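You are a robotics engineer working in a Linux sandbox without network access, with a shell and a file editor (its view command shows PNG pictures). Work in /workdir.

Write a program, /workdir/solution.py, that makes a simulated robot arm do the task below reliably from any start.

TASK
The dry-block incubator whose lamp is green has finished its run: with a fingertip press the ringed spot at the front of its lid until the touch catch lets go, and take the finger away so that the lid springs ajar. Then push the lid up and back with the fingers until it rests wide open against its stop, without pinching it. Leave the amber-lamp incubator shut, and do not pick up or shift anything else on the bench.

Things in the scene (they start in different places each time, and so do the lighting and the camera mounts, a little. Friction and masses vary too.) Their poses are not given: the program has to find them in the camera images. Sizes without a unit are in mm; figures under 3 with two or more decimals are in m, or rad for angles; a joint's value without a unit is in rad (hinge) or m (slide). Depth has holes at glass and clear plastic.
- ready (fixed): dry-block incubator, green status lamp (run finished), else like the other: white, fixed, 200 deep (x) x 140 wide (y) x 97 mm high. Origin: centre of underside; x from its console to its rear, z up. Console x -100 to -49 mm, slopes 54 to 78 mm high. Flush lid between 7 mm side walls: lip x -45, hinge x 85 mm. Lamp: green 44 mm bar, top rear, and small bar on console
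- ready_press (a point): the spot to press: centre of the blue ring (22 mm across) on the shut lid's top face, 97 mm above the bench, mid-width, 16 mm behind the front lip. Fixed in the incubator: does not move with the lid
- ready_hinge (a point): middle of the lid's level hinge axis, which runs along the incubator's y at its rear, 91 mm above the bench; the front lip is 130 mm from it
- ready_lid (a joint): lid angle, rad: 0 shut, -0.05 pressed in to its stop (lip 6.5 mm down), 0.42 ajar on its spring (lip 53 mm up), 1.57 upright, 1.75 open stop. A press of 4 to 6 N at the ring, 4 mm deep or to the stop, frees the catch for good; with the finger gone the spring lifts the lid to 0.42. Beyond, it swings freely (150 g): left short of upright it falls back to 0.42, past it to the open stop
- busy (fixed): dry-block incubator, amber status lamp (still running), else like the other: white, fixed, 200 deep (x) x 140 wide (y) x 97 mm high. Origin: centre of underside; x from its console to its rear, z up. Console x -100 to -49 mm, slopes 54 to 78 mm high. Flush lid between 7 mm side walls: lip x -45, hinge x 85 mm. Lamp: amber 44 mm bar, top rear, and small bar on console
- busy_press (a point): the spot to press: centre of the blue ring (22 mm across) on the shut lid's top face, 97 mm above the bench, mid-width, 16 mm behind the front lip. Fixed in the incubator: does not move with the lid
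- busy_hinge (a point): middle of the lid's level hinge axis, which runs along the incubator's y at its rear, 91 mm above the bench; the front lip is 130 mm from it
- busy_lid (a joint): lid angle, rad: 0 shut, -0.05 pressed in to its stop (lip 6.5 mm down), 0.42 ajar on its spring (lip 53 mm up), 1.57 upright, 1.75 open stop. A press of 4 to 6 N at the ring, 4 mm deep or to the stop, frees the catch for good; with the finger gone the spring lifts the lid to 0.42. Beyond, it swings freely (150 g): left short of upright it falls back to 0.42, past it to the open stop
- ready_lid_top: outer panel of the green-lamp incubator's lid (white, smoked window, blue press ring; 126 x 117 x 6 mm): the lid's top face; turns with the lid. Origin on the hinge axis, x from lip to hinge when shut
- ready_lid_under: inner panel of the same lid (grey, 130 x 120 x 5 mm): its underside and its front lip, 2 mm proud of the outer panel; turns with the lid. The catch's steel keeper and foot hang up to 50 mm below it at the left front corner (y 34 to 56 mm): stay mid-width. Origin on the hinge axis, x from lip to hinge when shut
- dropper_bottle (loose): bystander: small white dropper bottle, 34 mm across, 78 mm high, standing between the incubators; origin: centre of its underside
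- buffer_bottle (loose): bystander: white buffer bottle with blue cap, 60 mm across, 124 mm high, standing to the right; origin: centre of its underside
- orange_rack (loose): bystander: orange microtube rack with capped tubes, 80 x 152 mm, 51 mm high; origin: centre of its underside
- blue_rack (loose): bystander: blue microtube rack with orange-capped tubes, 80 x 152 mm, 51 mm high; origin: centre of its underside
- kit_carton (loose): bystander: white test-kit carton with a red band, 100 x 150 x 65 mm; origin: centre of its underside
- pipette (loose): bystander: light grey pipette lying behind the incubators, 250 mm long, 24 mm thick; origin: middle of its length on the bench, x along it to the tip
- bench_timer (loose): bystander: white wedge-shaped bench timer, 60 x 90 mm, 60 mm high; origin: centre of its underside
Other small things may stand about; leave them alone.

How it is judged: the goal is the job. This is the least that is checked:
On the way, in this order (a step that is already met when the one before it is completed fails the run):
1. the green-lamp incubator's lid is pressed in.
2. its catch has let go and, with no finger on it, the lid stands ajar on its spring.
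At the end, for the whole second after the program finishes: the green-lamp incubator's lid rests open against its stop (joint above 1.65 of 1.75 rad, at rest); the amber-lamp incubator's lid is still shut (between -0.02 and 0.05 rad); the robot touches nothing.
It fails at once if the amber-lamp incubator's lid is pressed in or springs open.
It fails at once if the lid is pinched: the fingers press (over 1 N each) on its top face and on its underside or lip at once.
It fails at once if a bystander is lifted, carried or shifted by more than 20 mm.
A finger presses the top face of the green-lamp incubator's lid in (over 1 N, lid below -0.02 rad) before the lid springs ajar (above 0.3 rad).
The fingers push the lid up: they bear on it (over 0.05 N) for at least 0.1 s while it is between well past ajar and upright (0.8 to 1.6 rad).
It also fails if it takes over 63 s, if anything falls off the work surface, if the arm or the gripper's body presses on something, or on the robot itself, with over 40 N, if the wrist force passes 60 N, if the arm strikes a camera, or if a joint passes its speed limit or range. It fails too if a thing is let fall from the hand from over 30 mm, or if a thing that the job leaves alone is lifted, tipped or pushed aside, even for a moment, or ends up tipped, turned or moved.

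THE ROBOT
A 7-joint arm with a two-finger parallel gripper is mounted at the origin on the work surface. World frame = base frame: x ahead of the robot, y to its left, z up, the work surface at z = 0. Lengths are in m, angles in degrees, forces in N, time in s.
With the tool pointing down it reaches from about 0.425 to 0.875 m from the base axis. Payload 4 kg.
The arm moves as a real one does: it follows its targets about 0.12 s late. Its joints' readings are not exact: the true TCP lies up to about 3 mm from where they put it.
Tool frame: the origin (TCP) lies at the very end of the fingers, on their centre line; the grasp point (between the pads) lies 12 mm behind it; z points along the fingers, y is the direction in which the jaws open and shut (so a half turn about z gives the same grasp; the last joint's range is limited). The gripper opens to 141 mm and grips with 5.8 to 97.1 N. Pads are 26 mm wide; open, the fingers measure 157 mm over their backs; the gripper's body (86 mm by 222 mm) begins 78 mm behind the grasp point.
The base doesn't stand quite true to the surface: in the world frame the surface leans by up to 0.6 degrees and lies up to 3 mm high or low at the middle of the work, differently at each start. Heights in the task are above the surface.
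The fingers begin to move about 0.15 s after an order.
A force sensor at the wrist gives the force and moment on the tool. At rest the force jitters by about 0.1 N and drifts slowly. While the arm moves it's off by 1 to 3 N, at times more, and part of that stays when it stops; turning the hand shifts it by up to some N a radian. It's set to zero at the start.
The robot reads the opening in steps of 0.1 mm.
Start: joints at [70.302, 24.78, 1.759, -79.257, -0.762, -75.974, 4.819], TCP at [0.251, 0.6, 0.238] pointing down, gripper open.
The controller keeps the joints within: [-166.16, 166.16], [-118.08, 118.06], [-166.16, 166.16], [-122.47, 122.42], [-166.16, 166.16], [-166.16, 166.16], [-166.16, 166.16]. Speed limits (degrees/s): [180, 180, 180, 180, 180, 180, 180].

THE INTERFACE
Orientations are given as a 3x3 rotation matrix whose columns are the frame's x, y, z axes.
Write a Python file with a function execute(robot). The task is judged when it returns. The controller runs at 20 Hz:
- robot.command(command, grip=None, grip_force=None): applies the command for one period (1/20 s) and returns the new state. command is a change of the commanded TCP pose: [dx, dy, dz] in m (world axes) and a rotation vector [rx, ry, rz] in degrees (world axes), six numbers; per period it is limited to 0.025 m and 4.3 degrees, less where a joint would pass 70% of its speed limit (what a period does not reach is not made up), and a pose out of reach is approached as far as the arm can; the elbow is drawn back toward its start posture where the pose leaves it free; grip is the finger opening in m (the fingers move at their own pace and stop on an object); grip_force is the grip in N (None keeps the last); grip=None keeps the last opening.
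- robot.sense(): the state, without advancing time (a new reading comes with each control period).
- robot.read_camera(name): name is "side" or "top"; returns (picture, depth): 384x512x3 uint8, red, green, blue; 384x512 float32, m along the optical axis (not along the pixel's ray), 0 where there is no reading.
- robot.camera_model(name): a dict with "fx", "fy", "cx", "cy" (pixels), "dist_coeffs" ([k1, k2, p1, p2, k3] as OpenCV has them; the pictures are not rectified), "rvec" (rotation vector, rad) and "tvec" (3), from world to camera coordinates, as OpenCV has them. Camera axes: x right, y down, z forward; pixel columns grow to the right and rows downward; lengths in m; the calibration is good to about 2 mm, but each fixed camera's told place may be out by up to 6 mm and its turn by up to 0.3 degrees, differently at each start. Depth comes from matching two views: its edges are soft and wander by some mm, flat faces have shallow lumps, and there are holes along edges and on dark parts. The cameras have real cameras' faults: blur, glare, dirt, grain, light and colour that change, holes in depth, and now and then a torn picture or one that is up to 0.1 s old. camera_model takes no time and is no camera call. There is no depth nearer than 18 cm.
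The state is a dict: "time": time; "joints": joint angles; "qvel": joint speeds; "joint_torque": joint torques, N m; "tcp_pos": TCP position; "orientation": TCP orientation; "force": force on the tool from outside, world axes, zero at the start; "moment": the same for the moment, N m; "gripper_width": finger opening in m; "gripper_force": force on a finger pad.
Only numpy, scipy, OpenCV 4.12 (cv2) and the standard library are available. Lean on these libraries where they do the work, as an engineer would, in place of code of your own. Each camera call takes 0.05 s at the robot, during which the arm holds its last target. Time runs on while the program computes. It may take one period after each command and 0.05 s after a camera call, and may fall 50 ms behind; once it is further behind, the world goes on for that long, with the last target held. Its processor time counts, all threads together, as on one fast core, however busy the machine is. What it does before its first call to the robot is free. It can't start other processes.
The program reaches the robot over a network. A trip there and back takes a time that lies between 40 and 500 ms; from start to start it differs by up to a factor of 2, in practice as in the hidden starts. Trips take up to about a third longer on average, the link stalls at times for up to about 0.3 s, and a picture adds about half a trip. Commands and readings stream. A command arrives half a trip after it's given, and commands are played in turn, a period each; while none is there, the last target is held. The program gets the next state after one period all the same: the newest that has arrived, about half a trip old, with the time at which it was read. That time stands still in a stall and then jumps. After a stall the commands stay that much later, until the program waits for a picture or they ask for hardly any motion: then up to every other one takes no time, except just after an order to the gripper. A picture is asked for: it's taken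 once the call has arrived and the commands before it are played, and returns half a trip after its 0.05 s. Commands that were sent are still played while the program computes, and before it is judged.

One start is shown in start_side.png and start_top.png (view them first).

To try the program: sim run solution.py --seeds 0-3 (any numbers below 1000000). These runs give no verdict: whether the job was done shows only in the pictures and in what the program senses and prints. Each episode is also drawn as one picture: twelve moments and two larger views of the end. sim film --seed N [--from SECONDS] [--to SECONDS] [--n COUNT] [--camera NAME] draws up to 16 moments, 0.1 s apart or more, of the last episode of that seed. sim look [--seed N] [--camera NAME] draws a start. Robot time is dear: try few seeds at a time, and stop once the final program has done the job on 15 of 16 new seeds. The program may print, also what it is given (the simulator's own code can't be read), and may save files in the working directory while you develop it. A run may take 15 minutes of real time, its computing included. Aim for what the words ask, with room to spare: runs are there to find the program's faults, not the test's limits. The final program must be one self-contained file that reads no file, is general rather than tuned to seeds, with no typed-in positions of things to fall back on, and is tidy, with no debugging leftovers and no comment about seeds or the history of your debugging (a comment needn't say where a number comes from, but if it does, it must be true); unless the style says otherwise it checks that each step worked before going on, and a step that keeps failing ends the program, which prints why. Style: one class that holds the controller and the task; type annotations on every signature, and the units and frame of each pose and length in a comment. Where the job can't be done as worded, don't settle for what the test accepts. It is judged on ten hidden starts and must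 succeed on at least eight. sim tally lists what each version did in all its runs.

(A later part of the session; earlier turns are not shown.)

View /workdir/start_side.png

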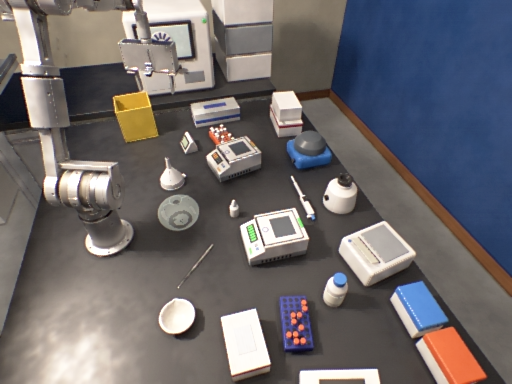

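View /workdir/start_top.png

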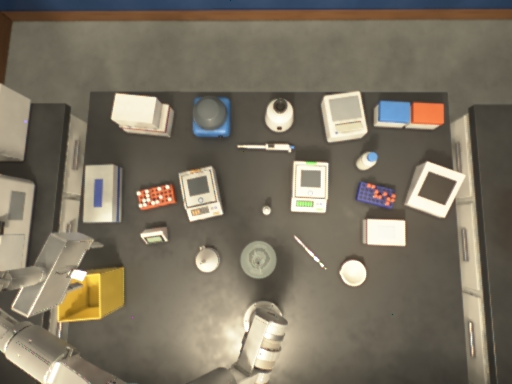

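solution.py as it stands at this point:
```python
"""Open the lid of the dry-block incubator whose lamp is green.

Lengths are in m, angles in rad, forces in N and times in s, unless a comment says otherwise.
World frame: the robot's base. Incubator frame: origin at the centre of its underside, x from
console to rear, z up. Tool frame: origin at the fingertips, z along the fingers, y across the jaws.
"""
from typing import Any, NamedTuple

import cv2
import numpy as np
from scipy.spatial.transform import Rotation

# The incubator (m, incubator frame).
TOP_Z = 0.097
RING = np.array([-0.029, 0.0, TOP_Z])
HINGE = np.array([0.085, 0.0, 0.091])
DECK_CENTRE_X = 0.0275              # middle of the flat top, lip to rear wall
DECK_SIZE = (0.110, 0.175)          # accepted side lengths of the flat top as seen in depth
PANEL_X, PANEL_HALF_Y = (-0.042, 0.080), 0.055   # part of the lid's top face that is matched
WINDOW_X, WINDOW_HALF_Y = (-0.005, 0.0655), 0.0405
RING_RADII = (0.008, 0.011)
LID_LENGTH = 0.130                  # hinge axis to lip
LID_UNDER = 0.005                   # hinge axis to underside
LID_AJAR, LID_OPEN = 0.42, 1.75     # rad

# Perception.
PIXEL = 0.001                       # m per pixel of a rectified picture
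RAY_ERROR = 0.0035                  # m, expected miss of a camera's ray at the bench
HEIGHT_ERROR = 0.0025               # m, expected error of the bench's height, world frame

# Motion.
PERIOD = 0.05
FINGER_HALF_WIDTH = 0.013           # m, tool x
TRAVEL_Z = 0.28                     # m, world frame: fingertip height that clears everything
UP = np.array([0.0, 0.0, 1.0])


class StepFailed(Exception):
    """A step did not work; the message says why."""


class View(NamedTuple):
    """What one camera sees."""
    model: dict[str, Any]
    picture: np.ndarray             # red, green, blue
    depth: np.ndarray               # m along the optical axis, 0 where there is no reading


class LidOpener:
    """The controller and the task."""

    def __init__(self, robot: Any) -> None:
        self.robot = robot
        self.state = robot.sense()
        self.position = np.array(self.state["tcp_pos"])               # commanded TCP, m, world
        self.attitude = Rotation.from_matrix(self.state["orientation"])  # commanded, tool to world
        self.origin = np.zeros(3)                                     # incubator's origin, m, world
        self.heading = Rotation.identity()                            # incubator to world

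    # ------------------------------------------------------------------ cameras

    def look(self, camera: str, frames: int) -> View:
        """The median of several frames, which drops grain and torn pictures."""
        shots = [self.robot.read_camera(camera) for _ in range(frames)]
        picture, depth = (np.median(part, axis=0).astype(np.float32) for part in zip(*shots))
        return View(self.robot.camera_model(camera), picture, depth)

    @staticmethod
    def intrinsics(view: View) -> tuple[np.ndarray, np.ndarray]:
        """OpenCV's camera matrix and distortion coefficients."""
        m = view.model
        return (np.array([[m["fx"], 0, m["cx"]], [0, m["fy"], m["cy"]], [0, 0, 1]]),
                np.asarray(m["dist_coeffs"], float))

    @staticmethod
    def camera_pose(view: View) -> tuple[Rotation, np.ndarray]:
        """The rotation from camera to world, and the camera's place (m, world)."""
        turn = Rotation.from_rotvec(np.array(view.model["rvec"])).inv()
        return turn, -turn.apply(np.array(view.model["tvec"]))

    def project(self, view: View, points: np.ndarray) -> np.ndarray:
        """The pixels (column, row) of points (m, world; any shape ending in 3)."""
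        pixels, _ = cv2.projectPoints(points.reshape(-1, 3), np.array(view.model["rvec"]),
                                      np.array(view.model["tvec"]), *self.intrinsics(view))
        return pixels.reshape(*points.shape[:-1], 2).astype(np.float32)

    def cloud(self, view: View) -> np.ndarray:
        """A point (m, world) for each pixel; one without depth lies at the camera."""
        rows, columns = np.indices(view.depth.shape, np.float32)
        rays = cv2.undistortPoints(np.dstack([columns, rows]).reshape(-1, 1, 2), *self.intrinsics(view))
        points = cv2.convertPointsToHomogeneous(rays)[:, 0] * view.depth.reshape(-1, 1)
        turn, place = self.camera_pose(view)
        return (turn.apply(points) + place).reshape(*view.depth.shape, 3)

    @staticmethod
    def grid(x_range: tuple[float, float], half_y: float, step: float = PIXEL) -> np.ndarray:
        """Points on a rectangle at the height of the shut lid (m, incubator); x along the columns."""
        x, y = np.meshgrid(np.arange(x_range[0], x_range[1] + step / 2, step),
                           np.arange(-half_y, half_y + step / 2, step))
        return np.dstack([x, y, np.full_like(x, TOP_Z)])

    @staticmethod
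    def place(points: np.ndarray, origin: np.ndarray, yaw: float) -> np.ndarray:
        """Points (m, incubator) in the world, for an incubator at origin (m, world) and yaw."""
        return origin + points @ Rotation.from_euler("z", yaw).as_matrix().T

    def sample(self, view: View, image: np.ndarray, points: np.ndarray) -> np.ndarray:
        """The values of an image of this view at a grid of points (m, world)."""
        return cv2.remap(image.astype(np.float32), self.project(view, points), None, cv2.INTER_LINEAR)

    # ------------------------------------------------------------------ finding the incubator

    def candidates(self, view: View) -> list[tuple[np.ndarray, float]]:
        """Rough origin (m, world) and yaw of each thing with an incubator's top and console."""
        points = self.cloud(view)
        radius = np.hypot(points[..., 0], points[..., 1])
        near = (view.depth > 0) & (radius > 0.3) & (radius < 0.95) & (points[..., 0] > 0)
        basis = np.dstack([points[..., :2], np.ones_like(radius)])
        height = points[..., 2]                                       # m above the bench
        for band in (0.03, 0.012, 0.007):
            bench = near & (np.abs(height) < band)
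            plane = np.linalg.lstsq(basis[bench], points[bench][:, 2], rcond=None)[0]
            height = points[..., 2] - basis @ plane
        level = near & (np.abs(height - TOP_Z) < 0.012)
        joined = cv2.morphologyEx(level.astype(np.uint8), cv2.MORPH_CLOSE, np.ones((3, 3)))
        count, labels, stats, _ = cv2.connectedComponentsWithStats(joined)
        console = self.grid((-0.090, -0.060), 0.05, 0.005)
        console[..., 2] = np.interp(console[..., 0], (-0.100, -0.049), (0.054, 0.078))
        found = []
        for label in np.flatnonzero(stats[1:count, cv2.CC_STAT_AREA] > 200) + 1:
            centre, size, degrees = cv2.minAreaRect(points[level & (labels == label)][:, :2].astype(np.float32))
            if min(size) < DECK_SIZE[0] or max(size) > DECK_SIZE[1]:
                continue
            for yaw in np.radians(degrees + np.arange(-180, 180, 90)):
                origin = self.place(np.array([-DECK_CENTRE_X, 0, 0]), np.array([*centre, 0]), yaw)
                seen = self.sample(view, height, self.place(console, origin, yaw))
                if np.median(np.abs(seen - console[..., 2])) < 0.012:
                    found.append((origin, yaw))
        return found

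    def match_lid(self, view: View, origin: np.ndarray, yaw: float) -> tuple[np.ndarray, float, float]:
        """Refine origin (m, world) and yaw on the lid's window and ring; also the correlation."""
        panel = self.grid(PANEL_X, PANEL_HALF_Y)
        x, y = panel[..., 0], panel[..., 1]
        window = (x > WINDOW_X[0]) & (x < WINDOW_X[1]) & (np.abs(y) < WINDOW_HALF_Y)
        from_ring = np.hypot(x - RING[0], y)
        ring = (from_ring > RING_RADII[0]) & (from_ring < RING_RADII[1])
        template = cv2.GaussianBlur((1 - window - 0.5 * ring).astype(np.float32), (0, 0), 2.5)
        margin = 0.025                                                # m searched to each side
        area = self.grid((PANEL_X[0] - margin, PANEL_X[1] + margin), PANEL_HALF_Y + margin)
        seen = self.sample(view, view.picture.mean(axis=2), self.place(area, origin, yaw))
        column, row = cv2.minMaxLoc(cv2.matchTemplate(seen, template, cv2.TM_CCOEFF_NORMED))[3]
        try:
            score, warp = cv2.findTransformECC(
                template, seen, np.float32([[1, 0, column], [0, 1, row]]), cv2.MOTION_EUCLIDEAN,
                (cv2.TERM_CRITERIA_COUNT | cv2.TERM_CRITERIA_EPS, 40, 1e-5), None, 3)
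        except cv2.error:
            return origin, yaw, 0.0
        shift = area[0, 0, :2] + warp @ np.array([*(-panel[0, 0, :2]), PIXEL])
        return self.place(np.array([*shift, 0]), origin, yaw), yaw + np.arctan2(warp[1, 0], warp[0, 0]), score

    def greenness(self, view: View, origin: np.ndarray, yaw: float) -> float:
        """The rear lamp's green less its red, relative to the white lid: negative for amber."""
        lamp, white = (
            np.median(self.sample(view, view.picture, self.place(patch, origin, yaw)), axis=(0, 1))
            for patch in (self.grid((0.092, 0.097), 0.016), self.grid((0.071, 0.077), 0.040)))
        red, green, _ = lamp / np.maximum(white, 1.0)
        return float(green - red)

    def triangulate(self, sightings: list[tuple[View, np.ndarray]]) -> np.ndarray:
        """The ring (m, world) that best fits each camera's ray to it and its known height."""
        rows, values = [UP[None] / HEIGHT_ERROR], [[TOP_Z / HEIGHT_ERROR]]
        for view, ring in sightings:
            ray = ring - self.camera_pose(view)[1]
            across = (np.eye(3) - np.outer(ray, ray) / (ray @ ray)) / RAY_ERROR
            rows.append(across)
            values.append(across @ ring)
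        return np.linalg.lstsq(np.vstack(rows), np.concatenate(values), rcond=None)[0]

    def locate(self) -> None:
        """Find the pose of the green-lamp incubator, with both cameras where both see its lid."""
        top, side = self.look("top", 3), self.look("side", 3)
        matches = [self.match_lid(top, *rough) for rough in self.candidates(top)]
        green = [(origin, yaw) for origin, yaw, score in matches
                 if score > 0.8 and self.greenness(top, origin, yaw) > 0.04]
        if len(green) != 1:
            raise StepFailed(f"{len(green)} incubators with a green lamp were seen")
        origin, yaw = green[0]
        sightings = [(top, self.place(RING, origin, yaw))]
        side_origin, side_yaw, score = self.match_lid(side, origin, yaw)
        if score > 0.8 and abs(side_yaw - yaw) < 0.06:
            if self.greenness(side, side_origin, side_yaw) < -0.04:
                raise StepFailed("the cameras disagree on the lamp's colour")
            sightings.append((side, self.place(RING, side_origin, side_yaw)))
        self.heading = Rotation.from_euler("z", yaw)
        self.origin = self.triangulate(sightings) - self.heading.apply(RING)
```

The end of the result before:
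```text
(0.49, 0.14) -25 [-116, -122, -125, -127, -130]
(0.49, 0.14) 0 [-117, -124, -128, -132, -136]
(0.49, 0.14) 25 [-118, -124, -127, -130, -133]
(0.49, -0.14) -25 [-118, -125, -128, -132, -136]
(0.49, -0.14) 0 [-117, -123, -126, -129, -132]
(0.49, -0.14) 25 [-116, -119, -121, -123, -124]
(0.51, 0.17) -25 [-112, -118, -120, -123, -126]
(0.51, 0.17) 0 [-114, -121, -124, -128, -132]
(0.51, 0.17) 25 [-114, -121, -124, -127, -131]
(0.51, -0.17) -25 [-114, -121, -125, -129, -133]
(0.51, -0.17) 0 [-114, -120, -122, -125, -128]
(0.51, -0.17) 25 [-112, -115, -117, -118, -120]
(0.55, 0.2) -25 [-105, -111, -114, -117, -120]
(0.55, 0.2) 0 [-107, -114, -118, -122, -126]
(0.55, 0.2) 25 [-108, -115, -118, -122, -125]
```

```bash
cd /workdir; python3 - <<'E'
s=open('percep.py').read()
s=s.replace('''# Motion.
PERIOD = 0.05
FINGER_HALF_WIDTH = 0.013           # m, tool x
TRAVEL_Z = 0.28                     # m, world frame: fingertip height that clears everything
UP = np.array([0.0, 0.0, 1.0])
''','''# The robot.
PERIOD = 0.05                       # s
UP = np.array([0.0, 0.0, 1.0])
FINGER_HALF_WIDTH = 0.013           # m, tool x
WRIST_TO_TIP = 0.362                # m, tool z
MIN_WRIST_RADIUS = 0.44             # m from the base axis: keeps the elbow off its limit
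TRAVEL_Z = 0.28                     # m, world: fingertip height that clears the bench's things
BUMP_FORCE = 25.0                   # N: ends a move as a collision

# The press.
HOVER = 0.013                       # m above the ring where the slow approach starts
CREEP_SPEED = 0.005                 # m/s
CREEP_LEAD = 0.003                  # m by which a creeping command may lead the last reading
TOUCH_FORCE, STOP_FORCE = 2.0, 8.0  # N: finger on the lid; lid on its lower stop
PRESS_DEPTH = 0.005                 # m below first touch

# The push.
MAX_TILT = 0.35                     # rad, fingers forward of straight down
OVERLAP = (0.031, 0.022)            # m by which the fingertip reaches past the lip: first, last
LIP_GAP = 0.011                     # m between finger and lip before the push
LEAD_IN_SLOPE = 1.05                # rad above level, close to the ajar lip's own direction
PUSH_TO = 1.69                      # rad: past upright, short of the stop
ATTEMPTS = 2
''')
s=s.replace('''        self.heading = Rotation.identity()                            # incubator to world
''','''        self.heading = Rotation.identity()                            # incubator to world
        self.angle_bias: dict[str, float] = {}                        # rad read on the shut lid, by camera
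''')
s=s.replace('''        self.origin = self.triangulate(sightings) - self.heading.apply(RING)
''','''        self.origin = self.triangulate(sightings) - self.heading.apply(RING)
        self.angle_bias = {"top": self.apparent_angle(top), "side": self.apparent_angle(side)}

    # ------------------------------------------------------------------ reading the lid

    def apparent_angle(self, view: View) -> float:
        """The highest angle about the hinge at which depth shows a panel; nan if there is none."""
        points = self.cloud(view)[view.depth > 0]
        x, y, z = (self.heading.inv().apply(points - self.origin) - HINGE).T
        radius, angles = np.hypot(x, z), np.arctan2(z, -x)
        angles = angles[(np.abs(y) < 0.045) & (radius > 0.06) & (radius < 0.12)]
        for angle in np.arange(LID_OPEN + 0.1, -0.2, -0.02):
            if np.count_nonzero(np.abs(angles - angle) < 0.06) >= 40:
                return float(np.median(angles[np.abs(angles - angle + 0.06) < 0.18]))
        return float("nan")

    def lid_is_ajar(self) -> bool:
        """Judged from the side, because the arm hides the lid from above."""
        angle = self.apparent_angle(self.look("side", 3)) - self.angle_bias["side"]
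        return abs(angle - LID_AJAR) < 0.2

    def lid_is_open(self) -> bool:
        """With no finger on it, a lid that stays near upright can only be on its open stop."""
        return any(self.apparent_angle(self.look(camera, 3)) > 1.5 for camera in ("top", "side"))

    # ------------------------------------------------------------------ moving

    def world(self, point: np.ndarray) -> np.ndarray:
        """A point (m, incubator) in the world."""
        return self.origin + self.heading.apply(point)

    def hand(self, tilt: float) -> Rotation:
        """Tool to world, with the jaws along the hinge and the fingers tilted toward the rear."""
        return self.heading * Rotation.from_euler("xy", [np.pi, -tilt])

    def step(self, position: np.ndarray, attitude: Rotation, grip: float | None = None) -> None:
        """Command a TCP pose (m, world; tool to world) and a finger opening (m) for one period."""
        turn = (attitude * self.attitude.inv()).as_rotvec(degrees=True)
        self.state = self.robot.command([*(position - self.position), *turn], grip=grip)
        self.position, self.attitude = position, attitude

    def settle(self, seconds: float = 0.4) -> None:
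        """Wait for a reading taken this long after the last command was played."""
        self.robot.read_camera("top")                                 # returns once all are played
        until = self.robot.sense()["time"] + seconds
        while self.state["time"] < until:
            self.step(self.position, self.attitude)

    @staticmethod
    def ease(seconds: float) -> np.ndarray:
        """The share of a move done after each period, starting and ending at rest."""
        return (1 - np.cos(np.linspace(0, np.pi, int(max(seconds, 0.3) / PERIOD) + 2)[1:])) / 2

    def follow(self, poses: list[tuple[np.ndarray, Rotation]]) -> None:
        """Command a TCP pose (m, world; tool to world) each period, watching for a collision."""
        for pose in poses:
            self.step(*pose)
            if np.linalg.norm(self.state["force"]) > BUMP_FORCE and pose[0] @ self.state["force"] < (
                    self.state["tcp_pos"] @ self.state["force"]):
                raise StepFailed(f"the hand ran into something near {np.round(self.state['tcp_pos'], 3)} m")

    def move(self, position: np.ndarray, attitude: Rotation, speed: float) -> None:
        """Go to a TCP pose (m, world; tool to world) at a mean speed (m/s), arcing round the base."""
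        start, end = (np.array([np.hypot(x, y), np.arctan2(y, x), z]) for x, y, z in (self.position, position))
        turn = (attitude * self.attitude.inv()).as_rotvec()
        seconds = max(np.linalg.norm(position - self.position) / speed, np.linalg.norm(turn) / 0.5)
        poses = []
        for share in self.ease(seconds):
            radius, bearing, z = start + share * (end - start)
            poses.append((np.array([radius * np.cos(bearing), radius * np.sin(bearing), z]),
                          Rotation.from_rotvec(share * turn) * self.attitude))
        self.follow(poses)

    def arrive(self, position: np.ndarray, attitude: Rotation, speed: float) -> None:
        """Move, then correct by the arm's own readings until they show the pose (m, world)."""
        for _ in range(3):
            self.move(position, attitude, speed)
            self.settle()
            self.position = np.array(self.state["tcp_pos"])
            self.attitude = Rotation.from_matrix(self.state["orientation"])
            if (np.linalg.norm(position - self.position) < 0.0015
                    and (attitude * self.attitude.inv()).magnitude() < 0.02):
                return
        raise StepFailed(f"the arm could not reach {np.round(position, 3)} m")

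    def rise(self, speed: float) -> None:
        """Go straight up to travel height at a mean speed (m/s)."""
        self.move(np.array([*self.position[:2], TRAVEL_Z]), self.attitude, speed)

    def creep_down(self, lowest: float, force: float) -> float | None:
        """Sink until the upward force (N) is felt, and give the TCP's height there (m, world).

        Gives None once the height lowest (m, world) is commanded with less force. The command stays
        close to the last reading, so a slow or stalled link cannot drive the finger far.
        """
        felt = 0
        deadline = self.state["time"] + 10.0
        while self.position[2] > lowest:
            if self.state["time"] > deadline:
                raise StepFailed("the finger does not follow its downward command")
            leading = self.state["tcp_pos"][2] - self.position[2] > CREEP_LEAD
            self.step(self.position - UP * (0.0 if leading else CREEP_SPEED * PERIOD), self.attitude)
            felt = felt + 1 if self.state["force"][2] > force else 0
            if felt == 2:
                return float(self.state["tcp_pos"][2])
        return None

    # ------------------------------------------------------------------ the task

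    def press(self, depth: float) -> None:
        """Press the ring in by depth (m) or to the lid's stop, and take the finger away."""
        ring = self.world(RING)
        self.arrive(ring + HOVER * UP, self.hand(0.0), 0.12)
        if self.state["gripper_width"] > 0.005:
            raise StepFailed("the fingers did not close")
        unloaded = self.state["force"][2]
        touch = self.creep_down(ring[2] - HOVER, unloaded + TOUCH_FORCE)
        if touch is None:
            self.rise(0.1)
            raise StepFailed("the finger found no lid at the ring")
        self.origin = self.origin + (touch - ring[2]) * UP
        self.creep_down(touch - depth, unloaded + STOP_FORCE)
        self.settle(0.3)
        self.rise(0.08)

    def release_catch(self) -> None:
        """Press until the lid is seen standing ajar."""
        for attempt in range(ATTEMPTS):
            self.press(PRESS_DEPTH + 0.002 * attempt)
            if self.lid_is_ajar():
                return
        raise StepFailed("the lid did not spring ajar")

    @staticmethod
    def pushing_point(angle: float, tilt: float) -> np.ndarray:
        """The TCP (m, incubator) at which fingers at this tilt hold the lid at this angle.

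        The lip rides on the fingers' edge while the lid is flatter than they are; after that the
        fingertips' corner bears on the underside.
        """
        lip = HINGE + Rotation.from_euler("y", angle).apply([-LID_LENGTH, 0.0, -LID_UNDER])
        slope = max(angle, np.pi / 2 - tilt)
        overlap = np.interp(angle, (LID_AJAR, PUSH_TO), OVERLAP)
        corner = lip + overlap * np.array([np.cos(slope), 0.0, -np.sin(slope)])
        return corner - FINGER_HALF_WIDTH * np.array([np.cos(tilt), 0.0, np.sin(tilt)])

    def push(self, last_angle: float) -> None:
        """Swing the ajar lid up to last_angle with the closed fingers, and draw them back.

        The fingers meet the lip while moving the way it must go, since a level shove would wedge.
        """
        room = np.linalg.norm(self.world(self.pushing_point(LID_AJAR, 0.0))[:2]) - MIN_WRIST_RADIUS
        tilt = float(np.clip(room / WRIST_TO_TIP, 0.0, MAX_TILT))
        hand = self.hand(tilt)
        lead_in = np.array([np.cos(LEAD_IN_SLOPE), 0.0, np.sin(LEAD_IN_SLOPE)]) / np.cos(LEAD_IN_SLOPE - tilt)
        arc = [self.pushing_point(angle, tilt) for angle in np.linspace(LID_AJAR, last_angle, 60)]
        path = self.world(np.array([arc[0] - LIP_GAP * lead_in, *arc]))

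        self.arrive(path[0] + hand.apply([-0.008, 0.0, -0.075]), hand, 0.1)
        self.move(path[0] + hand.apply([-0.008, 0.0, 0.0]) + 0.004 * UP, hand, 0.06)
        self.move(path[0], hand, 0.02)
        along = np.concatenate([[0.0], np.cumsum(np.linalg.norm(np.diff(path, axis=0), axis=1))])
        stations = along[-1] * self.ease(along[-1] / 0.03)
        points = np.column_stack([np.interp(stations, along, axis) for axis in path.T])
        self.follow([(point, hand) for point in points])
        self.settle()
        self.move(self.position + self.heading.apply([-0.05, 0.0, 0.03]), hand, 0.08)
        self.rise(0.1)

    def swing_open(self, rest: np.ndarray, rest_attitude: Rotation) -> None:
        """Push until the lid is seen open with the hand at rest (m, world; tool to world)."""
        for attempt in range(ATTEMPTS):
            if attempt:
                self.move(np.array([*self.world(RING)[:2], TRAVEL_Z]), self.hand(0.0), 0.28)
            self.push(PUSH_TO + 0.06 * attempt)
            self.move(rest, rest_attitude, 0.28)
            if self.lid_is_open():
                return
        raise StepFailed("the lid did not stay open")

    def run(self) -> None:
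        """The whole job, from the start pose and back to just above it."""
        self.locate()
        self.step(self.position, self.attitude, grip=0.0)
        self.rise(0.1)
        rest, rest_attitude = self.position, self.attitude
        self.move(np.array([*self.world(RING)[:2], TRAVEL_Z]), self.hand(0.0), 0.25)
        self.release_catch()
        self.swing_open(rest, rest_attitude)


def execute(robot: Any) -> None:
    """Do the job and print how it ended."""
    try:
        LidOpener(robot).run()
    except StepFailed as failure:
        print(f"Stopped: {failure}.")
    else:
        print("The green-lamp incubator's lid rests open.")
''')
open('solution.py','w').write(s)
E
cat > devtail.txt <<'E'


def execute(robot):
    import pickle
    np.set_printoptions(precision=1,suppress=True,linewidth=200)
    o=LidOpener(robot);log=[];views=[];ph=['']
    st=o.step
    def step(p,a,grip=None):
        st(p,a,grip);log.append((p,a.as_matrix(),o.state,ph[0]))
    o.step=step
    def wrap(n,show=False):
        f=getattr(o,n)
        def g(*a):
            old=ph[0];i=len(log)
            if n in('press','push'): ph[0]=n
            r=f(*a);ph[0]=old
            if n=='look': views.append((a[0],tuple(r)))
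            elif n in('press','push'):
                F=np.array([l[2]['force'] for l in log[i:]]);Q=np.array([l[2]['joints'] for l in log[i:]])
                print(n,'t=%.1f'%o.state['time'],'Fmax %.1f'%np.linalg.norm(F,axis=1).max(),'q4 %.1f'%Q[:,3].min(),'org',o.origin*1e3,'yaw %.0f'%np.degrees(o.heading.as_rotvec()[2]),'tilt %.0f'%np.degrees(np.arccos(-o.attitude.as_matrix()[2,2]-1e-9)))
            elif n=='triangulate': print('rings',[x[1][:2]*1e3 for x in a[0]],r*1e3,'t=%.1f'%robot.sense()['time'])
            else: print(n,r and round(r,4))
            return r
        setattr(o,n,g)
    for n in('look','press','push','apparent_angle','triangulate'): wrap(n)
    def probe(p,d):
        h=o.hand(0);p=np.array(p);d=o.heading.apply(d)
        o.move(np.array([*o.world(p)[:2],.2]),h,.25);o.arrive(o.world(p),h,.1);f0=o.state['force']
        for i in range(130):
            o.step(o.position+d*.0002,h)
            if -(o.state['force']-f0)@d>2.5: break
        c=o.heading.inv().apply(o.state['tcp_pos']-o.origin)
        o.move(o.world(p),h,.05);o.move(np.array([*o.world(p)[:2],.2]),h,.15);return c*1e3
    try:
        o.run();print('OK')
        if PROBE:
            o.move(np.array([*o.world(np.array([-.12,0,0]))[:2],.28]),o.hand(0),.28)
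            print('ERR x %.1f'%(probe([-.124,0,.045],[1,0,0])[0]+113))
            print('ERR y %.1f'%(probe([0,-.089,.087],[0,1,0])[1]+78.2))
    except StepFailed as e: print('FAIL',e)
    pickle.dump((log,views,o.origin,o.heading),open('data/r%d.pkl'%(abs(o.origin[1])*1e3),'wb'))
E
cat > mk.sh <<'E'
(cat solution.py devtail.txt; echo "PROBE=${PROBE:-0}"; echo "$1") > dev.py
E
bash mk.sh; sim run dev.py --seeds 0-1; ls data
```

```text
seed 0: ran (30.24 s, 0.07 s of it while the program computed)
  peaks (forces smoothed over 0.04 s; joint_speed as a share of its limit): {'wrist_N': 6.04, 'joint_speed': 0.2}
  printed:
    rings [array([537.5, 193.7]), array([529.8, 194.8])] [533.6 194.3  97.1] t=0.8
    apparent_angle 0.2078
    apparent_angle 0.094
    press t=13.3 Fmax 9.2 q4 -101.2 org [560.4 183.2   4. ] yaw -22 tilt 0
    apparent_angle 0.4418
    push t=24.8 Fmax 9.4 q4 -116.6 org [560.4 183.2   4. ] yaw -22 tilt 18
    apparent_angle 1.6991
    OK
seed 1: ran (30.03 s, 0.17 s of it while the program computed)
  peaks (forces smoothed over 0.04 s; joint_speed as a share of its limit): {'wrist_N': 5.2, 'joint_speed': 0.21}
  printed:
    rings [array([ 497.3, -223. ]), array([ 501.6, -237.4])] [ 500.2 -228.8   94.8] t=0.8
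    apparent_angle 0.004
    apparent_angle 0.0799
    press t=13.7 Fmax 6.4 q4 -103.8 org [ 527.3 -218.6    0.6] yaw 21 tilt 0
    apparent_angle 0.4657
    push t=25.3 Fmax 4.4 q4 -113.1 org [ 527.3 -218.6    0.6] yaw 21 tilt 15
    apparent_angle 1.7245
    OK
seed 0 drawn, picture: /workdir/pics/film_7_0.png
seed 1 drawn, picture: /workdir/pics/film_7_1.png
2 run
c0.pkl
c1.pkl
c2.pkl
c3.pkl
fk.pkl
r183.pkl
r218.pkl
x.pkl
```

View /workdir/pics/film_7_0.png

```bash
cd /workdir; cat > b.py <<'E'
import pickle,numpy as np,sys
np.set_printoptions(precision=1,suppress=True,linewidth=200)
log,views,org,hd=pickle.load(open(sys.argv[1],'rb'));L=hd.inv().apply
for i,(p,a,s,ph) in enumerate(log):
    if ph in sys.argv[2:] and i%3==0: print(ph,'%.2f'%s['time'],L(p-org)*1e3,L(s['tcp_pos']-org)*1e3,L(s['force']))
E
python3 b.py data/r183.pkl press push; sim film --seed 1 --from 17 --to 25 --n 12
```

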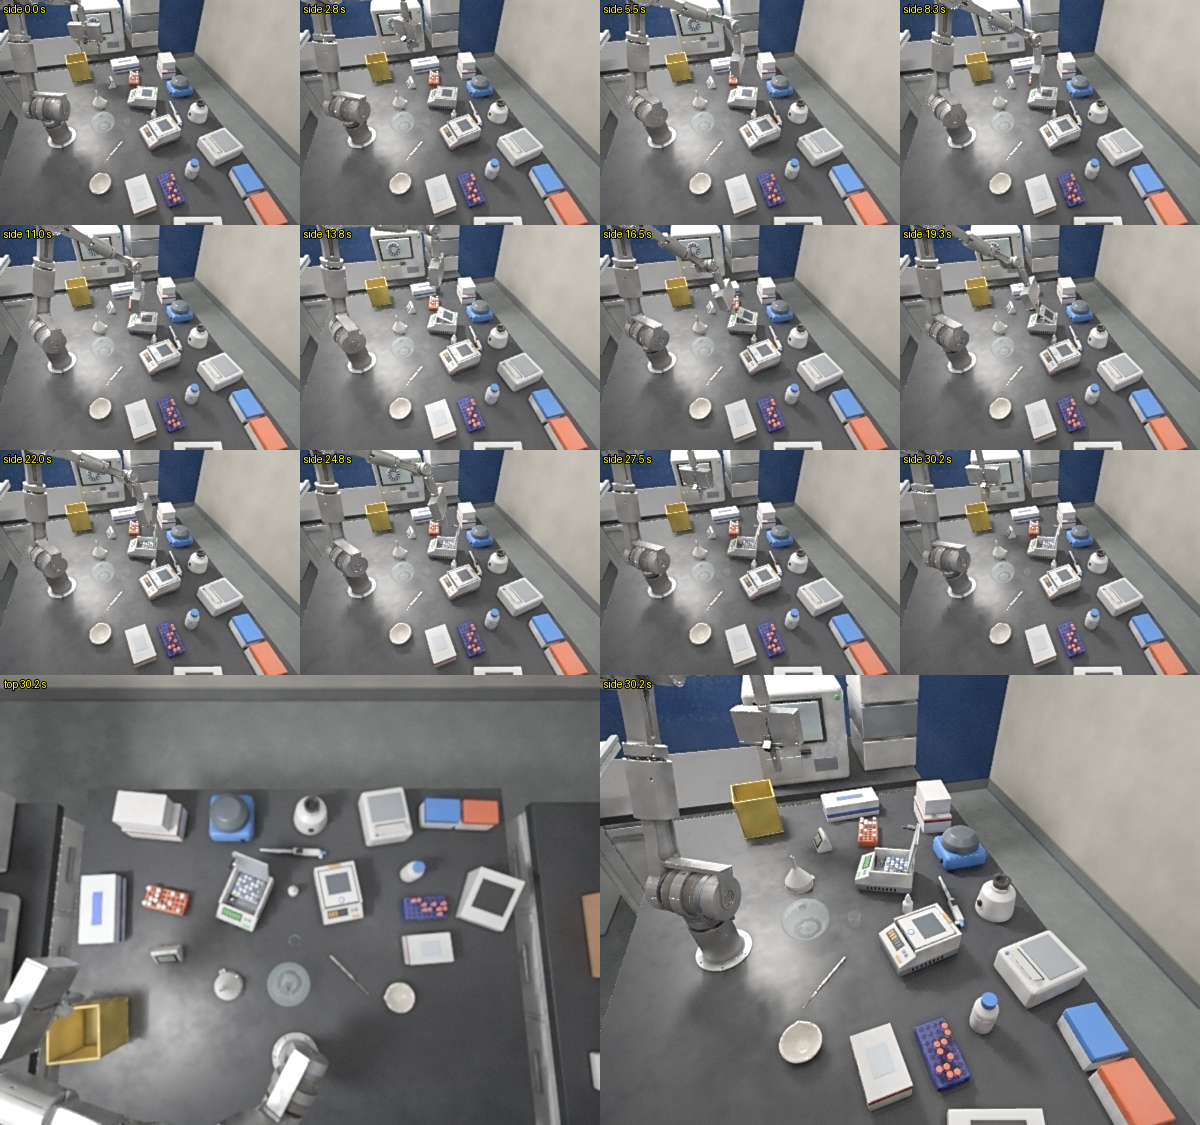

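```text
press 4.65 [-29.   -0.  271.6] [-26.7   1.5 278.4] [ 5.3 -3.6  0. ]
press 4.80 [-29.   -0.  258.7] [-26.6   1.7 274.4] [ 5.1 -3.8  0. ]
press 4.95 [-29.   -0.  238.8] [-27.1   2.1 264.2] [ 5.5 -3.3  0.3]
press 5.10 [-29.   -0.  213.8] [-28.1   3.1 245.7] [ 4.2 -3.7 -0.7]
press 5.25 [-29.   -0.  186.5] [-28.4   3.6 221.2] [ 6.1 -5.2  0.7]
press 5.40 [-29.   -0.  159.6] [-27.9   3.1 194.4] [ 4.2 -3.1 -1.3]
press 5.55 [-29.   -0.  136.1] [-27.8   3.  167.6] [ 5.  -2.9  1.2]
press 5.70 [-29.   -0.  118.3] [-27.9   3.  143.6] [ 5.5 -3.8  0.3]
press 5.85 [-29.   -0.  108.1] [-27.8   2.7 124.6] [ 5.6 -3.6 -0.7]
press 6.13 [-29.   -0.  106.1] [-27.    1.9 109.3] [ 5.  -3.5 -0.4]
press 6.28 [-29.   -0.  106.1] [-26.8   1.8 108.7] [ 5.1 -3.5 -0.2]
press 6.43 [-29.   -0.  106.1] [-26.7   1.4 107.9] [ 5.2 -3.5 -0.1]
press 6.58 [-26.9   1.1 107.3] [-26.8   1.2 107.1] [ 5.2 -3.5  0. ]
press 6.73 [-28.4   0.3 106.4] [-27.    1.  106.6] [ 5.3 -3.3  0. ]
press 7.03 [-29.   -0.  106.1] [-28.7   0.  107. ] [ 5.2 -3.5 -0.1]
press 7.17 [-29.   -0.  106.1] [-28.9   0.2 107.2] [ 5.  -3.2  0. ]
press 7.33 [-29.   -0.  106.1] [-28.9   0.2 107.3] [ 5.3 -3.2 -0. ]
press 7.47 [-28.8   0.2 106.8] [-28.8   0.2 107.3] [ 5.2 -3.3 -0.1]
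press 7.62 [-28.8   0.2 106.1] [-28.8   0.2 106.9] [ 5.2 -3.2 -0.3]
press 7.78 [-28.8   0.2 105.3] [-28.8   0.2 106.2] [ 5.3 -3.1 -0.1]
press 7.92 [-28.8   0.2 104.6] [-28.8   0.2 105.4] [ 5.3 -3.   0.1]
press 8.07 [-28.8   0.2 103.8] [-28.8   0.2 104.7] [ 5.4 -3.  -0. ]
press 8.22 [-28.8   0.2 103.1] [-28.8   0.2 104. ] [ 5.2 -3.3  0.2]
press 8.38 [-28.8   0.2 102.3] [-28.8   0.2 103.3] [ 5.3 -3.7  0. ]
press 8.53 [-28.8   0.2 101.6] [-28.8   0.2 102.6] [ 5.2 -3.3  0. ]
press 8.68 [-28.8   0.2 100.8] [-28.8   0.2 102. ] [ 5.3 -3.6 -0.1]
press 8.82 [-28.8   0.2 100.1] [-28.7   0.2 101.4] [ 5.2 -3.4 -0.2]
press 8.97 [-28.8   0.2  99.3] [-28.7   0.3 100.9] [ 5.2 -3.8  0.3]
press 9.12 [-28.8   0.2  98.6] [-28.7   0.3 100.3] [ 5.1 -3.8  0.1]
press 9.28 [-28.8   0.2  97.8] [-28.7   0.4  99.7] [ 5.2 -3.5  0.4]
press 9.43 [-28.8   0.2  97.1] [-28.6   0.4  99.1] [ 5.2 -3.5  0.2]
press 9.57 [-28.8   0.2  96.3] [-28.7   0.3  97.9] [ 5.4 -3.5 -0.1]
press 9.72 [-28.8   0.2  95.6] [-28.8   0.2  97.1] [ 5.1 -3.7  2.3]
press 9.88 [-28.8   0.2  94.8] [-28.8   0.2  96.4] [ 5.  -3.5  3.1]
press 10.03 [-28.8   0.2  94.1] [-28.8   0.2  95.6] [ 4.6 -3.4  4.5]
press 10.18 [-28.8   0.2  93.3] [-28.9   0.2  94.7] [ 4.7 -3.1  4.9]
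press 10.32 [-28.8   0.2  92.6] [-28.9   0.2  93.7] [ 4.8 -3.2  4.8]
press 10.47 [-28.8   0.2  91.8] [-28.9   0.2  92.9] [ 4.7 -2.9  4.8]
press 10.78 [-28.8   0.2  91.8] [-28.9   0.2  91.8] [ 4.4 -3.1  4.8]
press 10.93 [-28.8   0.2  91.8] [-28.9   0.2  91.7] [ 4.4 -2.9  4.6]
press 11.08 [-28.8   0.2  92.7] [-28.9   0.2  91.6] [ 4.3 -2.8  5.3]
press 11.23 [-28.8   0.2  96.9] [-28.9   0.2  91.6] [ 4.1 -2.6  5.8]
press 11.38 [-28.8   0.2 104.7] [-29.    0.1  92.3] [ 6.3 -1.3  2.4]
press 11.53 [-28.8   0.2 115.6] [-29.   -0.5 100.6] [ 6.8 -2.1  1.7]
press 11.68 [-28.8   0.2 129.3] [-28.4  -1.1 112.6] [ 7.6 -3.3  2.3]
press 11.83 [-28.8   0.2 145.2] [-27.5  -2.5 126.6] [ 6.  -3.6  0.8]
press 11.97 [-28.8   0.2 162.6] [-27.4  -3.2 141.5] [ 6.3 -4.   0.1]
press 12.13 [-28.8   0.2 180.9] [-28.6  -1.6 159.6] [ 5.6 -3.6 -0.8]
press 12.28 [-28.8   0.2 199.2] [-29.7   0.5 178.1] [ 5.2 -3.1 -0.5]
press 12.43 [-28.8   0.2 217. ] [-31.6   3.  196.6] [ 4.1 -2.6  0.4]
press 12.58 [-28.8   0.2 233.5] [-30.5   1.9 214.6] [ 5.2 -3.  -0.2]
press 12.73 [-28.8   0.2 248. ] [-29.5   0.9 231.2] [ 5.2 -4.   0.4]
press 12.88 [-28.8   0.2 259.9] [-29.    0.4 245.9] [ 4.6 -3.4  0.2]
press 13.03 [-28.8   0.2 268.7] [-28.7   0.1 258.1] [ 5.6 -3.7  0.4]
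press 13.18 [-28.8   0.2 274.2] [-28.7   0.1 267.3] [ 5.1 -3.2  0.4]
press 13.33 [-28.8   0.2 276. ] [-28.8   0.1 273.2] [ 5.1 -3.6  0.2]
push 13.89 [-30.5   0.3 272. ] [-28.8   0.  276.1] [ 5.  -3.2 -0.4]
push 14.04 [-35.4   0.4 260.6] [-27.1  -0.7 274.2] [ 5.2 -2.8  0.8]
push 14.19 [-42.7   0.6 243.3] [-32.2  -2.4 263.1] [ 6.  -4.1  0.4]
push 14.34 [-51.4   0.6 222.6] [-42.4   0.8 246.6] [ 5.4 -3.2  1. ]
push 14.49 [-60.3   0.6 201.4] [-51.9   1.8 226.5] [ 4.9 -2.7  1.1]
push 14.64 [-68.1   0.4 182.6] [-60.6   1.5 205.5] [ 5.4 -3.8  0.5]
push 14.79 [-73.8   0.1 169. ] [-68.6   1.3 186.5] [ 5.1 -3.6  1.4]
push 14.94 [-76.5   0.  162.4] [-74.7   1.1 172.2] [ 4.5 -4.1  0.7]
push 15.22 [-76.7   0.  161.9] [-77.3   0.8 163.8] [ 5.1 -3.4  1.5]
push 15.38 [-76.7   0.  161.9] [-76.7   0.3 163.7] [ 5.4 -3.7  1.4]
push 15.53 [-76.7   0.  161.9] [-76.3   0.  163.4] [ 5.  -3.7  1.2]
push 15.68 [-75.5   0.  161. ] [-76.2  -0.3 162.6] [ 5.6 -3.3  1.3]
push 15.82 [-73.3   0.1 154.1] [-75.4   0.2 160.3] [ 5.1 -3.2  1.7]
push 15.97 [-69.8   0.1 143.6] [-73.7   0.3 153.6] [ 5.1 -3.1  1.4]
push 16.12 [-65.7   0.1 131.1] [-71.6   0.8 143.2] [ 5.3 -3.3  1.3]
push 16.27 [-61.5   0.1 118.4] [-67.4   0.7 131.1] [ 5.7 -3.8  1.1]
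push 16.40 [-57.7   0.1 107.1] [-63.6   0.4 120.6] [ 4.6 -4.4  1.7]
push 16.57 [-55.    0.   98.9] [-59.   -0.2 107.8] [ 4.9 -3.9  1. ]
push 16.73 [-53.6   0.   94.9] [-56.2  -0.1 100.1] [ 4.9 -2.7  1. ]
push 16.88 [-52.4   0.   94.4] [-54.1  -0.4  94.8] [ 5.5 -3.4  1.4]
push 17.02 [-48.3   0.   93.5] [-52.7  -1.1  93.1] [ 5.1 -3.6  2. ]
push 17.18 [-45.9   0.   93.1] [-51.4  -2.   91. ] [ 4.8 -3.6  1.3]
push 17.32 [-45.8   0.   93.3] [-47.9  -0.8  91.1] [ 5.  -3.4  1.2]
push 17.48 [-45.4  -0.   94.1] [-46.4  -0.6  91.5] [ 5.2 -3.4  0.9]
push 17.62 [-44.7   0.   95.3] [-45.4  -0.4  92.3] [ 4.9 -3.4  0.7]
push 17.77 [-43.7  -0.   97. ] [-44.8   0.3  93.3] [ 4.8 -3.2  1.1]
push 17.93 [-42.4  -0.   99.2] [-44.2  -0.   94.4] [ 5.  -3.1  1.3]
push 18.07 [-40.9  -0.  101.8] [-43.3  -0.2  95.7] [ 5.1 -3.   1.5]
push 18.23 [-39.2  -0.  104.9] [-42.4  -0.   97.7] [ 5.  -4.2  1. ]
push 18.38 [-37.6  -0.  108.5] [-40.8   0.4 101.4] [ 5.3 -3.2  1.9]
push 18.52 [-35.9  -0.  112.7] [-38.9   0.3 105.4] [ 4.9 -3.4  0.8]
push 18.68 [-33.9   0.  117.2] [-37.4   0.2 109.4] [ 4.8 -2.9  0.5]
push 18.82 [-31.6  -0.  121.9] [-35.2   0.2 114. ] [ 4.2 -2.2  0.5]
push 18.98 [-28.9  -0.  126.9] [-32.9   0.1 118.8] [ 4.5 -3.3  0.2]
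push 19.12 [-25.9  -0.  132. ] [-30.2  -0.1 123.7] [ 4.5 -3.6  0.9]
push 19.27 [-22.5   0.  137.3] [-27.2  -0.2 128.7] [ 4.2 -3.3  0.4]
push 19.43 [-18.7   0.  142.5] [-23.8  -0.4 134. ] [ 4.7 -2.8  0.3]
push 19.57 [-14.6   0.  147.7] [-19.9  -0.6 139.3] [ 5.  -2.9  0.8]
push 19.73 [-10.1   0.  152.9] [-15.6  -1.  144.7] [ 4.3 -3.1  0.9]
push 19.88 [ -5.2  -0.  157.9] [-11.5  -1.1 149.6] [ 4.4 -4.3 -0. ]
push 20.02 [ -0.1  -0.  162.6] [ -7.1  -0.8 154.6] [ 4.8 -3.9  0.6]
push 20.18 [  5.3   0.  167.1] [ -2.2  -0.3 159.6] [ 4.9 -4.1  1.1]
push 20.32 [ 10.8  -0.  171.4] [  3.1  -0.  164.7] [ 5.1 -3.3  0.4]
push 20.48 [ 16.6   0.  175.2] [  8.6   0.2 170. ] [ 4.7 -3.5  0.8]
push 20.62 [ 22.4   0.  178.7] [ 14.3   0.2 174.2] [ 5.1 -3.6  0.5]
push 20.77 [ 28.2   0.  181.9] [ 20.    0.2 177.1] [ 4.  -3.9  1.9]
push 20.93 [ 34.    0.  184.6] [ 25.8   0.2 179.8] [ 4.1 -3.8  0.9]
push 21.07 [ 39.7   0.  187. ] [ 31.6   0.2 182.3] [ 5.4 -3.1  1.1]
push 21.23 [ 45.1  -0.  189.1] [ 37.2  -0.  184.6] [ 5.6 -3.1  1.2]
push 21.38 [ 50.4   0.  190.8] [ 42.8  -0.2 186.8] [ 4.6 -3.3  1.1]
push 21.52 [ 55.4  -0.  192. ] [ 48.2  -0.2 188.7] [ 4.2 -3.3  0.8]
push 21.68 [ 60.1   0.  193. ] [ 53.4  -0.2 190.1] [ 4.7 -3.3  0.9]
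push 21.82 [ 64.3  -0.  193.7] [ 58.1  -0.1 191.3] [ 5.5 -3.1  1. ]
push 21.98 [ 68.2  -0.  194.2] [ 62.5  -0.  192.1] [ 4.6 -3.5  1.4]
push 22.12 [ 71.5   0.  194.5] [ 66.5  -0.  192.6] [ 5.2 -3.7  1.3]
push 22.27 [ 74.4  -0.  194.7] [ 70.  -0. 193.] [ 4.8 -3.4  1.4]
push 22.43 [ 76.7  -0.  194.8] [ 73.1  -0.  193.2] [ 5.1 -3.1  1.4]
push 22.57 [ 78.5  -0.  194.8] [ 75.6  -0.  193.3] [ 4.9 -3.4  1.5]
push 22.73 [ 79.7   0.  194.8] [ 77.6  -0.  193.4] [ 5.1 -3.6  1.3]
push 22.87 [ 80.4   0.  194.8] [ 78.9  -0.  193.4] [ 5.3 -2.8  1.3]
push 23.19 [ 80.5   0.  194.8] [ 80.1  -0.  193.4] [ 5.1 -3.6  1.5]
push 23.33 [ 80.5   0.  194.8] [ 80.1   0.  193.4] [ 5.1 -3.5  1.4]
push 23.49 [ 80.5   0.  194.8] [ 80.1   0.1 193.3] [ 5.2 -3.3  1.5]
push 23.64 [ 78.3   0.1 196.1] [ 80.1   0.2 193.3] [ 5.2 -3.6  1.4]
push 23.79 [ 67.9   0.4 202.3] [ 79.2  -0.1 193.3] [ 5.6 -2.8  0.4]
push 23.94 [ 52.8   0.5 211.4] [ 72.6  -2.6 199.5] [ 7.8 -5.1  1.4]
push 24.06 [ 38.7   0.3 219.9] [ 58.6   1.2 206.4] [ 4.6 -3.2  0.3]
push 24.06 [ 31.1   0.  224.5] [ 58.6   1.2 206.4] [ 4.6 -3.2  0.3]
push 24.39 [ 30.5   0.  228.9] [ 41.3   2.1 215.9] [ 5.5 -2.9  1. ]
push 24.54 [ 30.5   0.  246.8] [ 37.5  -2.6 220.1] [ 6.2 -5.1  2.2]
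push 24.69 [ 30.5   0.  267.2] [ 30.6   0.1 223.7] [ 4.7 -3.   1.3]
push 24.84 [ 30.5   0.  276. ] [ 28.7  -2.8 230.7] [ 5.9 -3.4 -0.5]
picture: /workdir/pics/part_0_1.png
```

View /workdir/pics/part_0_1.png

```bash
cd /workdir; PROBE=1 bash mk.sh "MAX_TILT=0.0"; sim run dev.py --seeds 4-7
```

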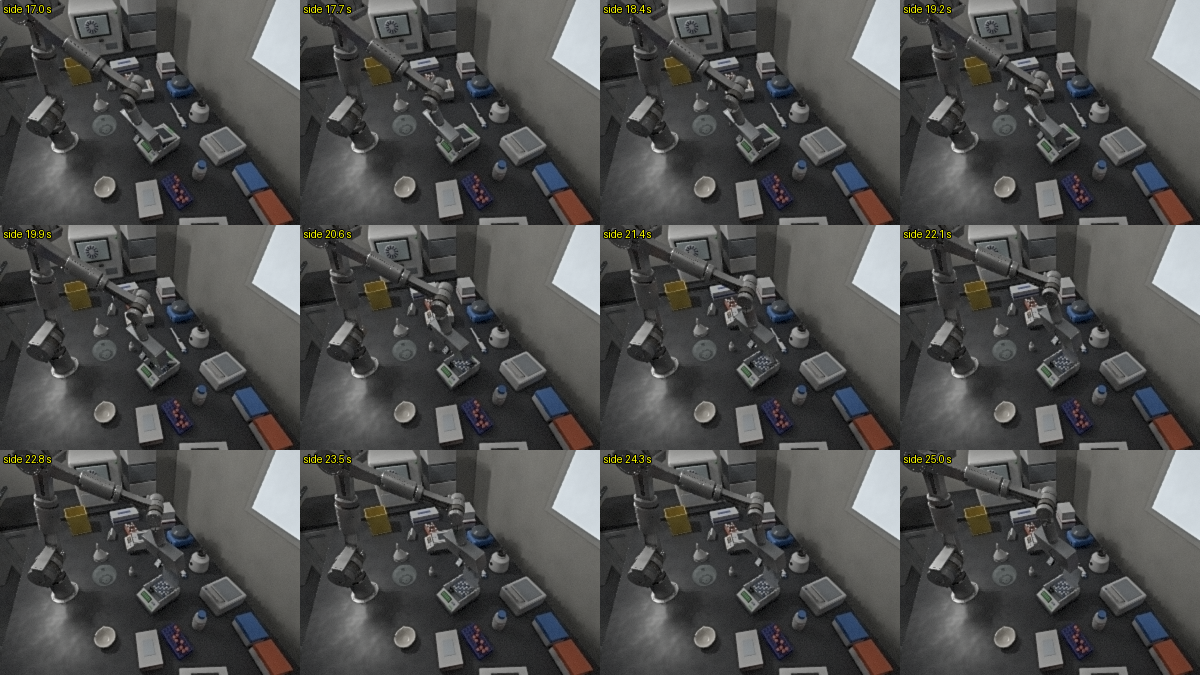

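```text
seed 4: ran (48.48 s, 0.07 s of it while the program computed)
  peaks (forces smoothed over 0.04 s; joint_speed as a share of its limit): {'wrist_N': 8.9, 'joint_speed': 0.21}
  printed:
    rings [array([555.2, 223.3]), array([554.8, 225.6])] [554.9 223.8  97.3] t=0.8
    apparent_angle 0.0953
    apparent_angle 0.0299
    press t=13.6 Fmax 6.1 q4 -97.0 org [582.2 214.1   2.8] yaw -19 tilt 0
    apparent_angle 0.4451
    push t=25.5 Fmax 7.4 q4 -101.2 org [582.2 214.1   2.8] yaw -19 tilt 0
    apparent_angle 1.6114
    OK
    ERR x 3.7
    ERR y -1.0
seed 5: ran (51.03 s, 0.14 s of it while the program computed)
  peaks (forces smoothed over 0.04 s; joint_speed as a share of its limit): {'wrist_N': 8.21, 'joint_speed': 0.24}
  printed:
    rings [array([ 474. , -222.3]), array([ 475.6, -224.8])] [ 474.9 -223.3   96.6] t=1.1
    apparent_angle 0.021
    apparent_angle 0.0529
    press t=15.3 Fmax 5.2 q4 -107.4 org [ 503.5 -228.4   -2.5] yaw -10 tilt 0
    apparent_angle 0.4927
    push t=27.6 Fmax 4.8 q4 -112.4 org [ 503.5 -228.4   -2.5] yaw -10 tilt 0
    apparent_angle 1.7305
    OK
    ERR x 0.7
    ERR y -2.1
seed 6: ran (45.5 s, 0.07 s of it while the program computed)
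  peaks (forces smoothed over 0.04 s; joint_speed as a share of its limit): {'wrist_N': 6.5, 'joint_speed': 0.22}
  printed:
    rings [array([518.3, 193.5]), array([524.7, 202.4])] [521.  195.3  98.2] t=0.8
    apparent_angle 0.0423
    apparent_angle 0.1391
    press t=13.2 Fmax 6.9 q4 -102.9 org [549.8 192.5   3.1] yaw -6 tilt 0
    apparent_angle 0.5337
    push t=25.4 Fmax 5.8 q4 -107.7 org [549.8 192.5   3.1] yaw -6 tilt 0
    apparent_angle 1.6948
    OK
    ERR x -0.5
    ERR y -3.4
seed 7: ran (50.26 s, 0.13 s of it while the program computed)
  peaks (forces smoothed over 0.04 s; joint_speed as a share of its limit): {'wrist_N': 8.65, 'joint_speed': 0.23}
  printed:
    rings [array([ 497.3, -158.1]), array([ 495.1, -153.9])] [ 496.  -156.5   97.6] t=1.0
    apparent_angle 0.0804
    apparent_angle 0.0839
    press t=14.8 Fmax 5.3 q4 -107.8 org [ 524.3 -162.9    0.2] yaw -13 tilt 0
    apparent_angle 0.4917
    push t=26.9 Fmax 9.4 q4 -113.1 org [ 524.3 -162.9    0.2] yaw -13 tilt 0
    apparent_angle 1.6723
    OK
    ERR x 1.9
    ERR y -1.2
seed 4 drawn, picture: /workdir/pics/film_11_4.png
seed 5 drawn, picture: /workdir/pics/film_11_5.png
seed 6 drawn, picture: /workdir/pics/film_11_6.png
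seed 7 drawn, picture: /workdir/pics/film_11_7.png
4 run
```

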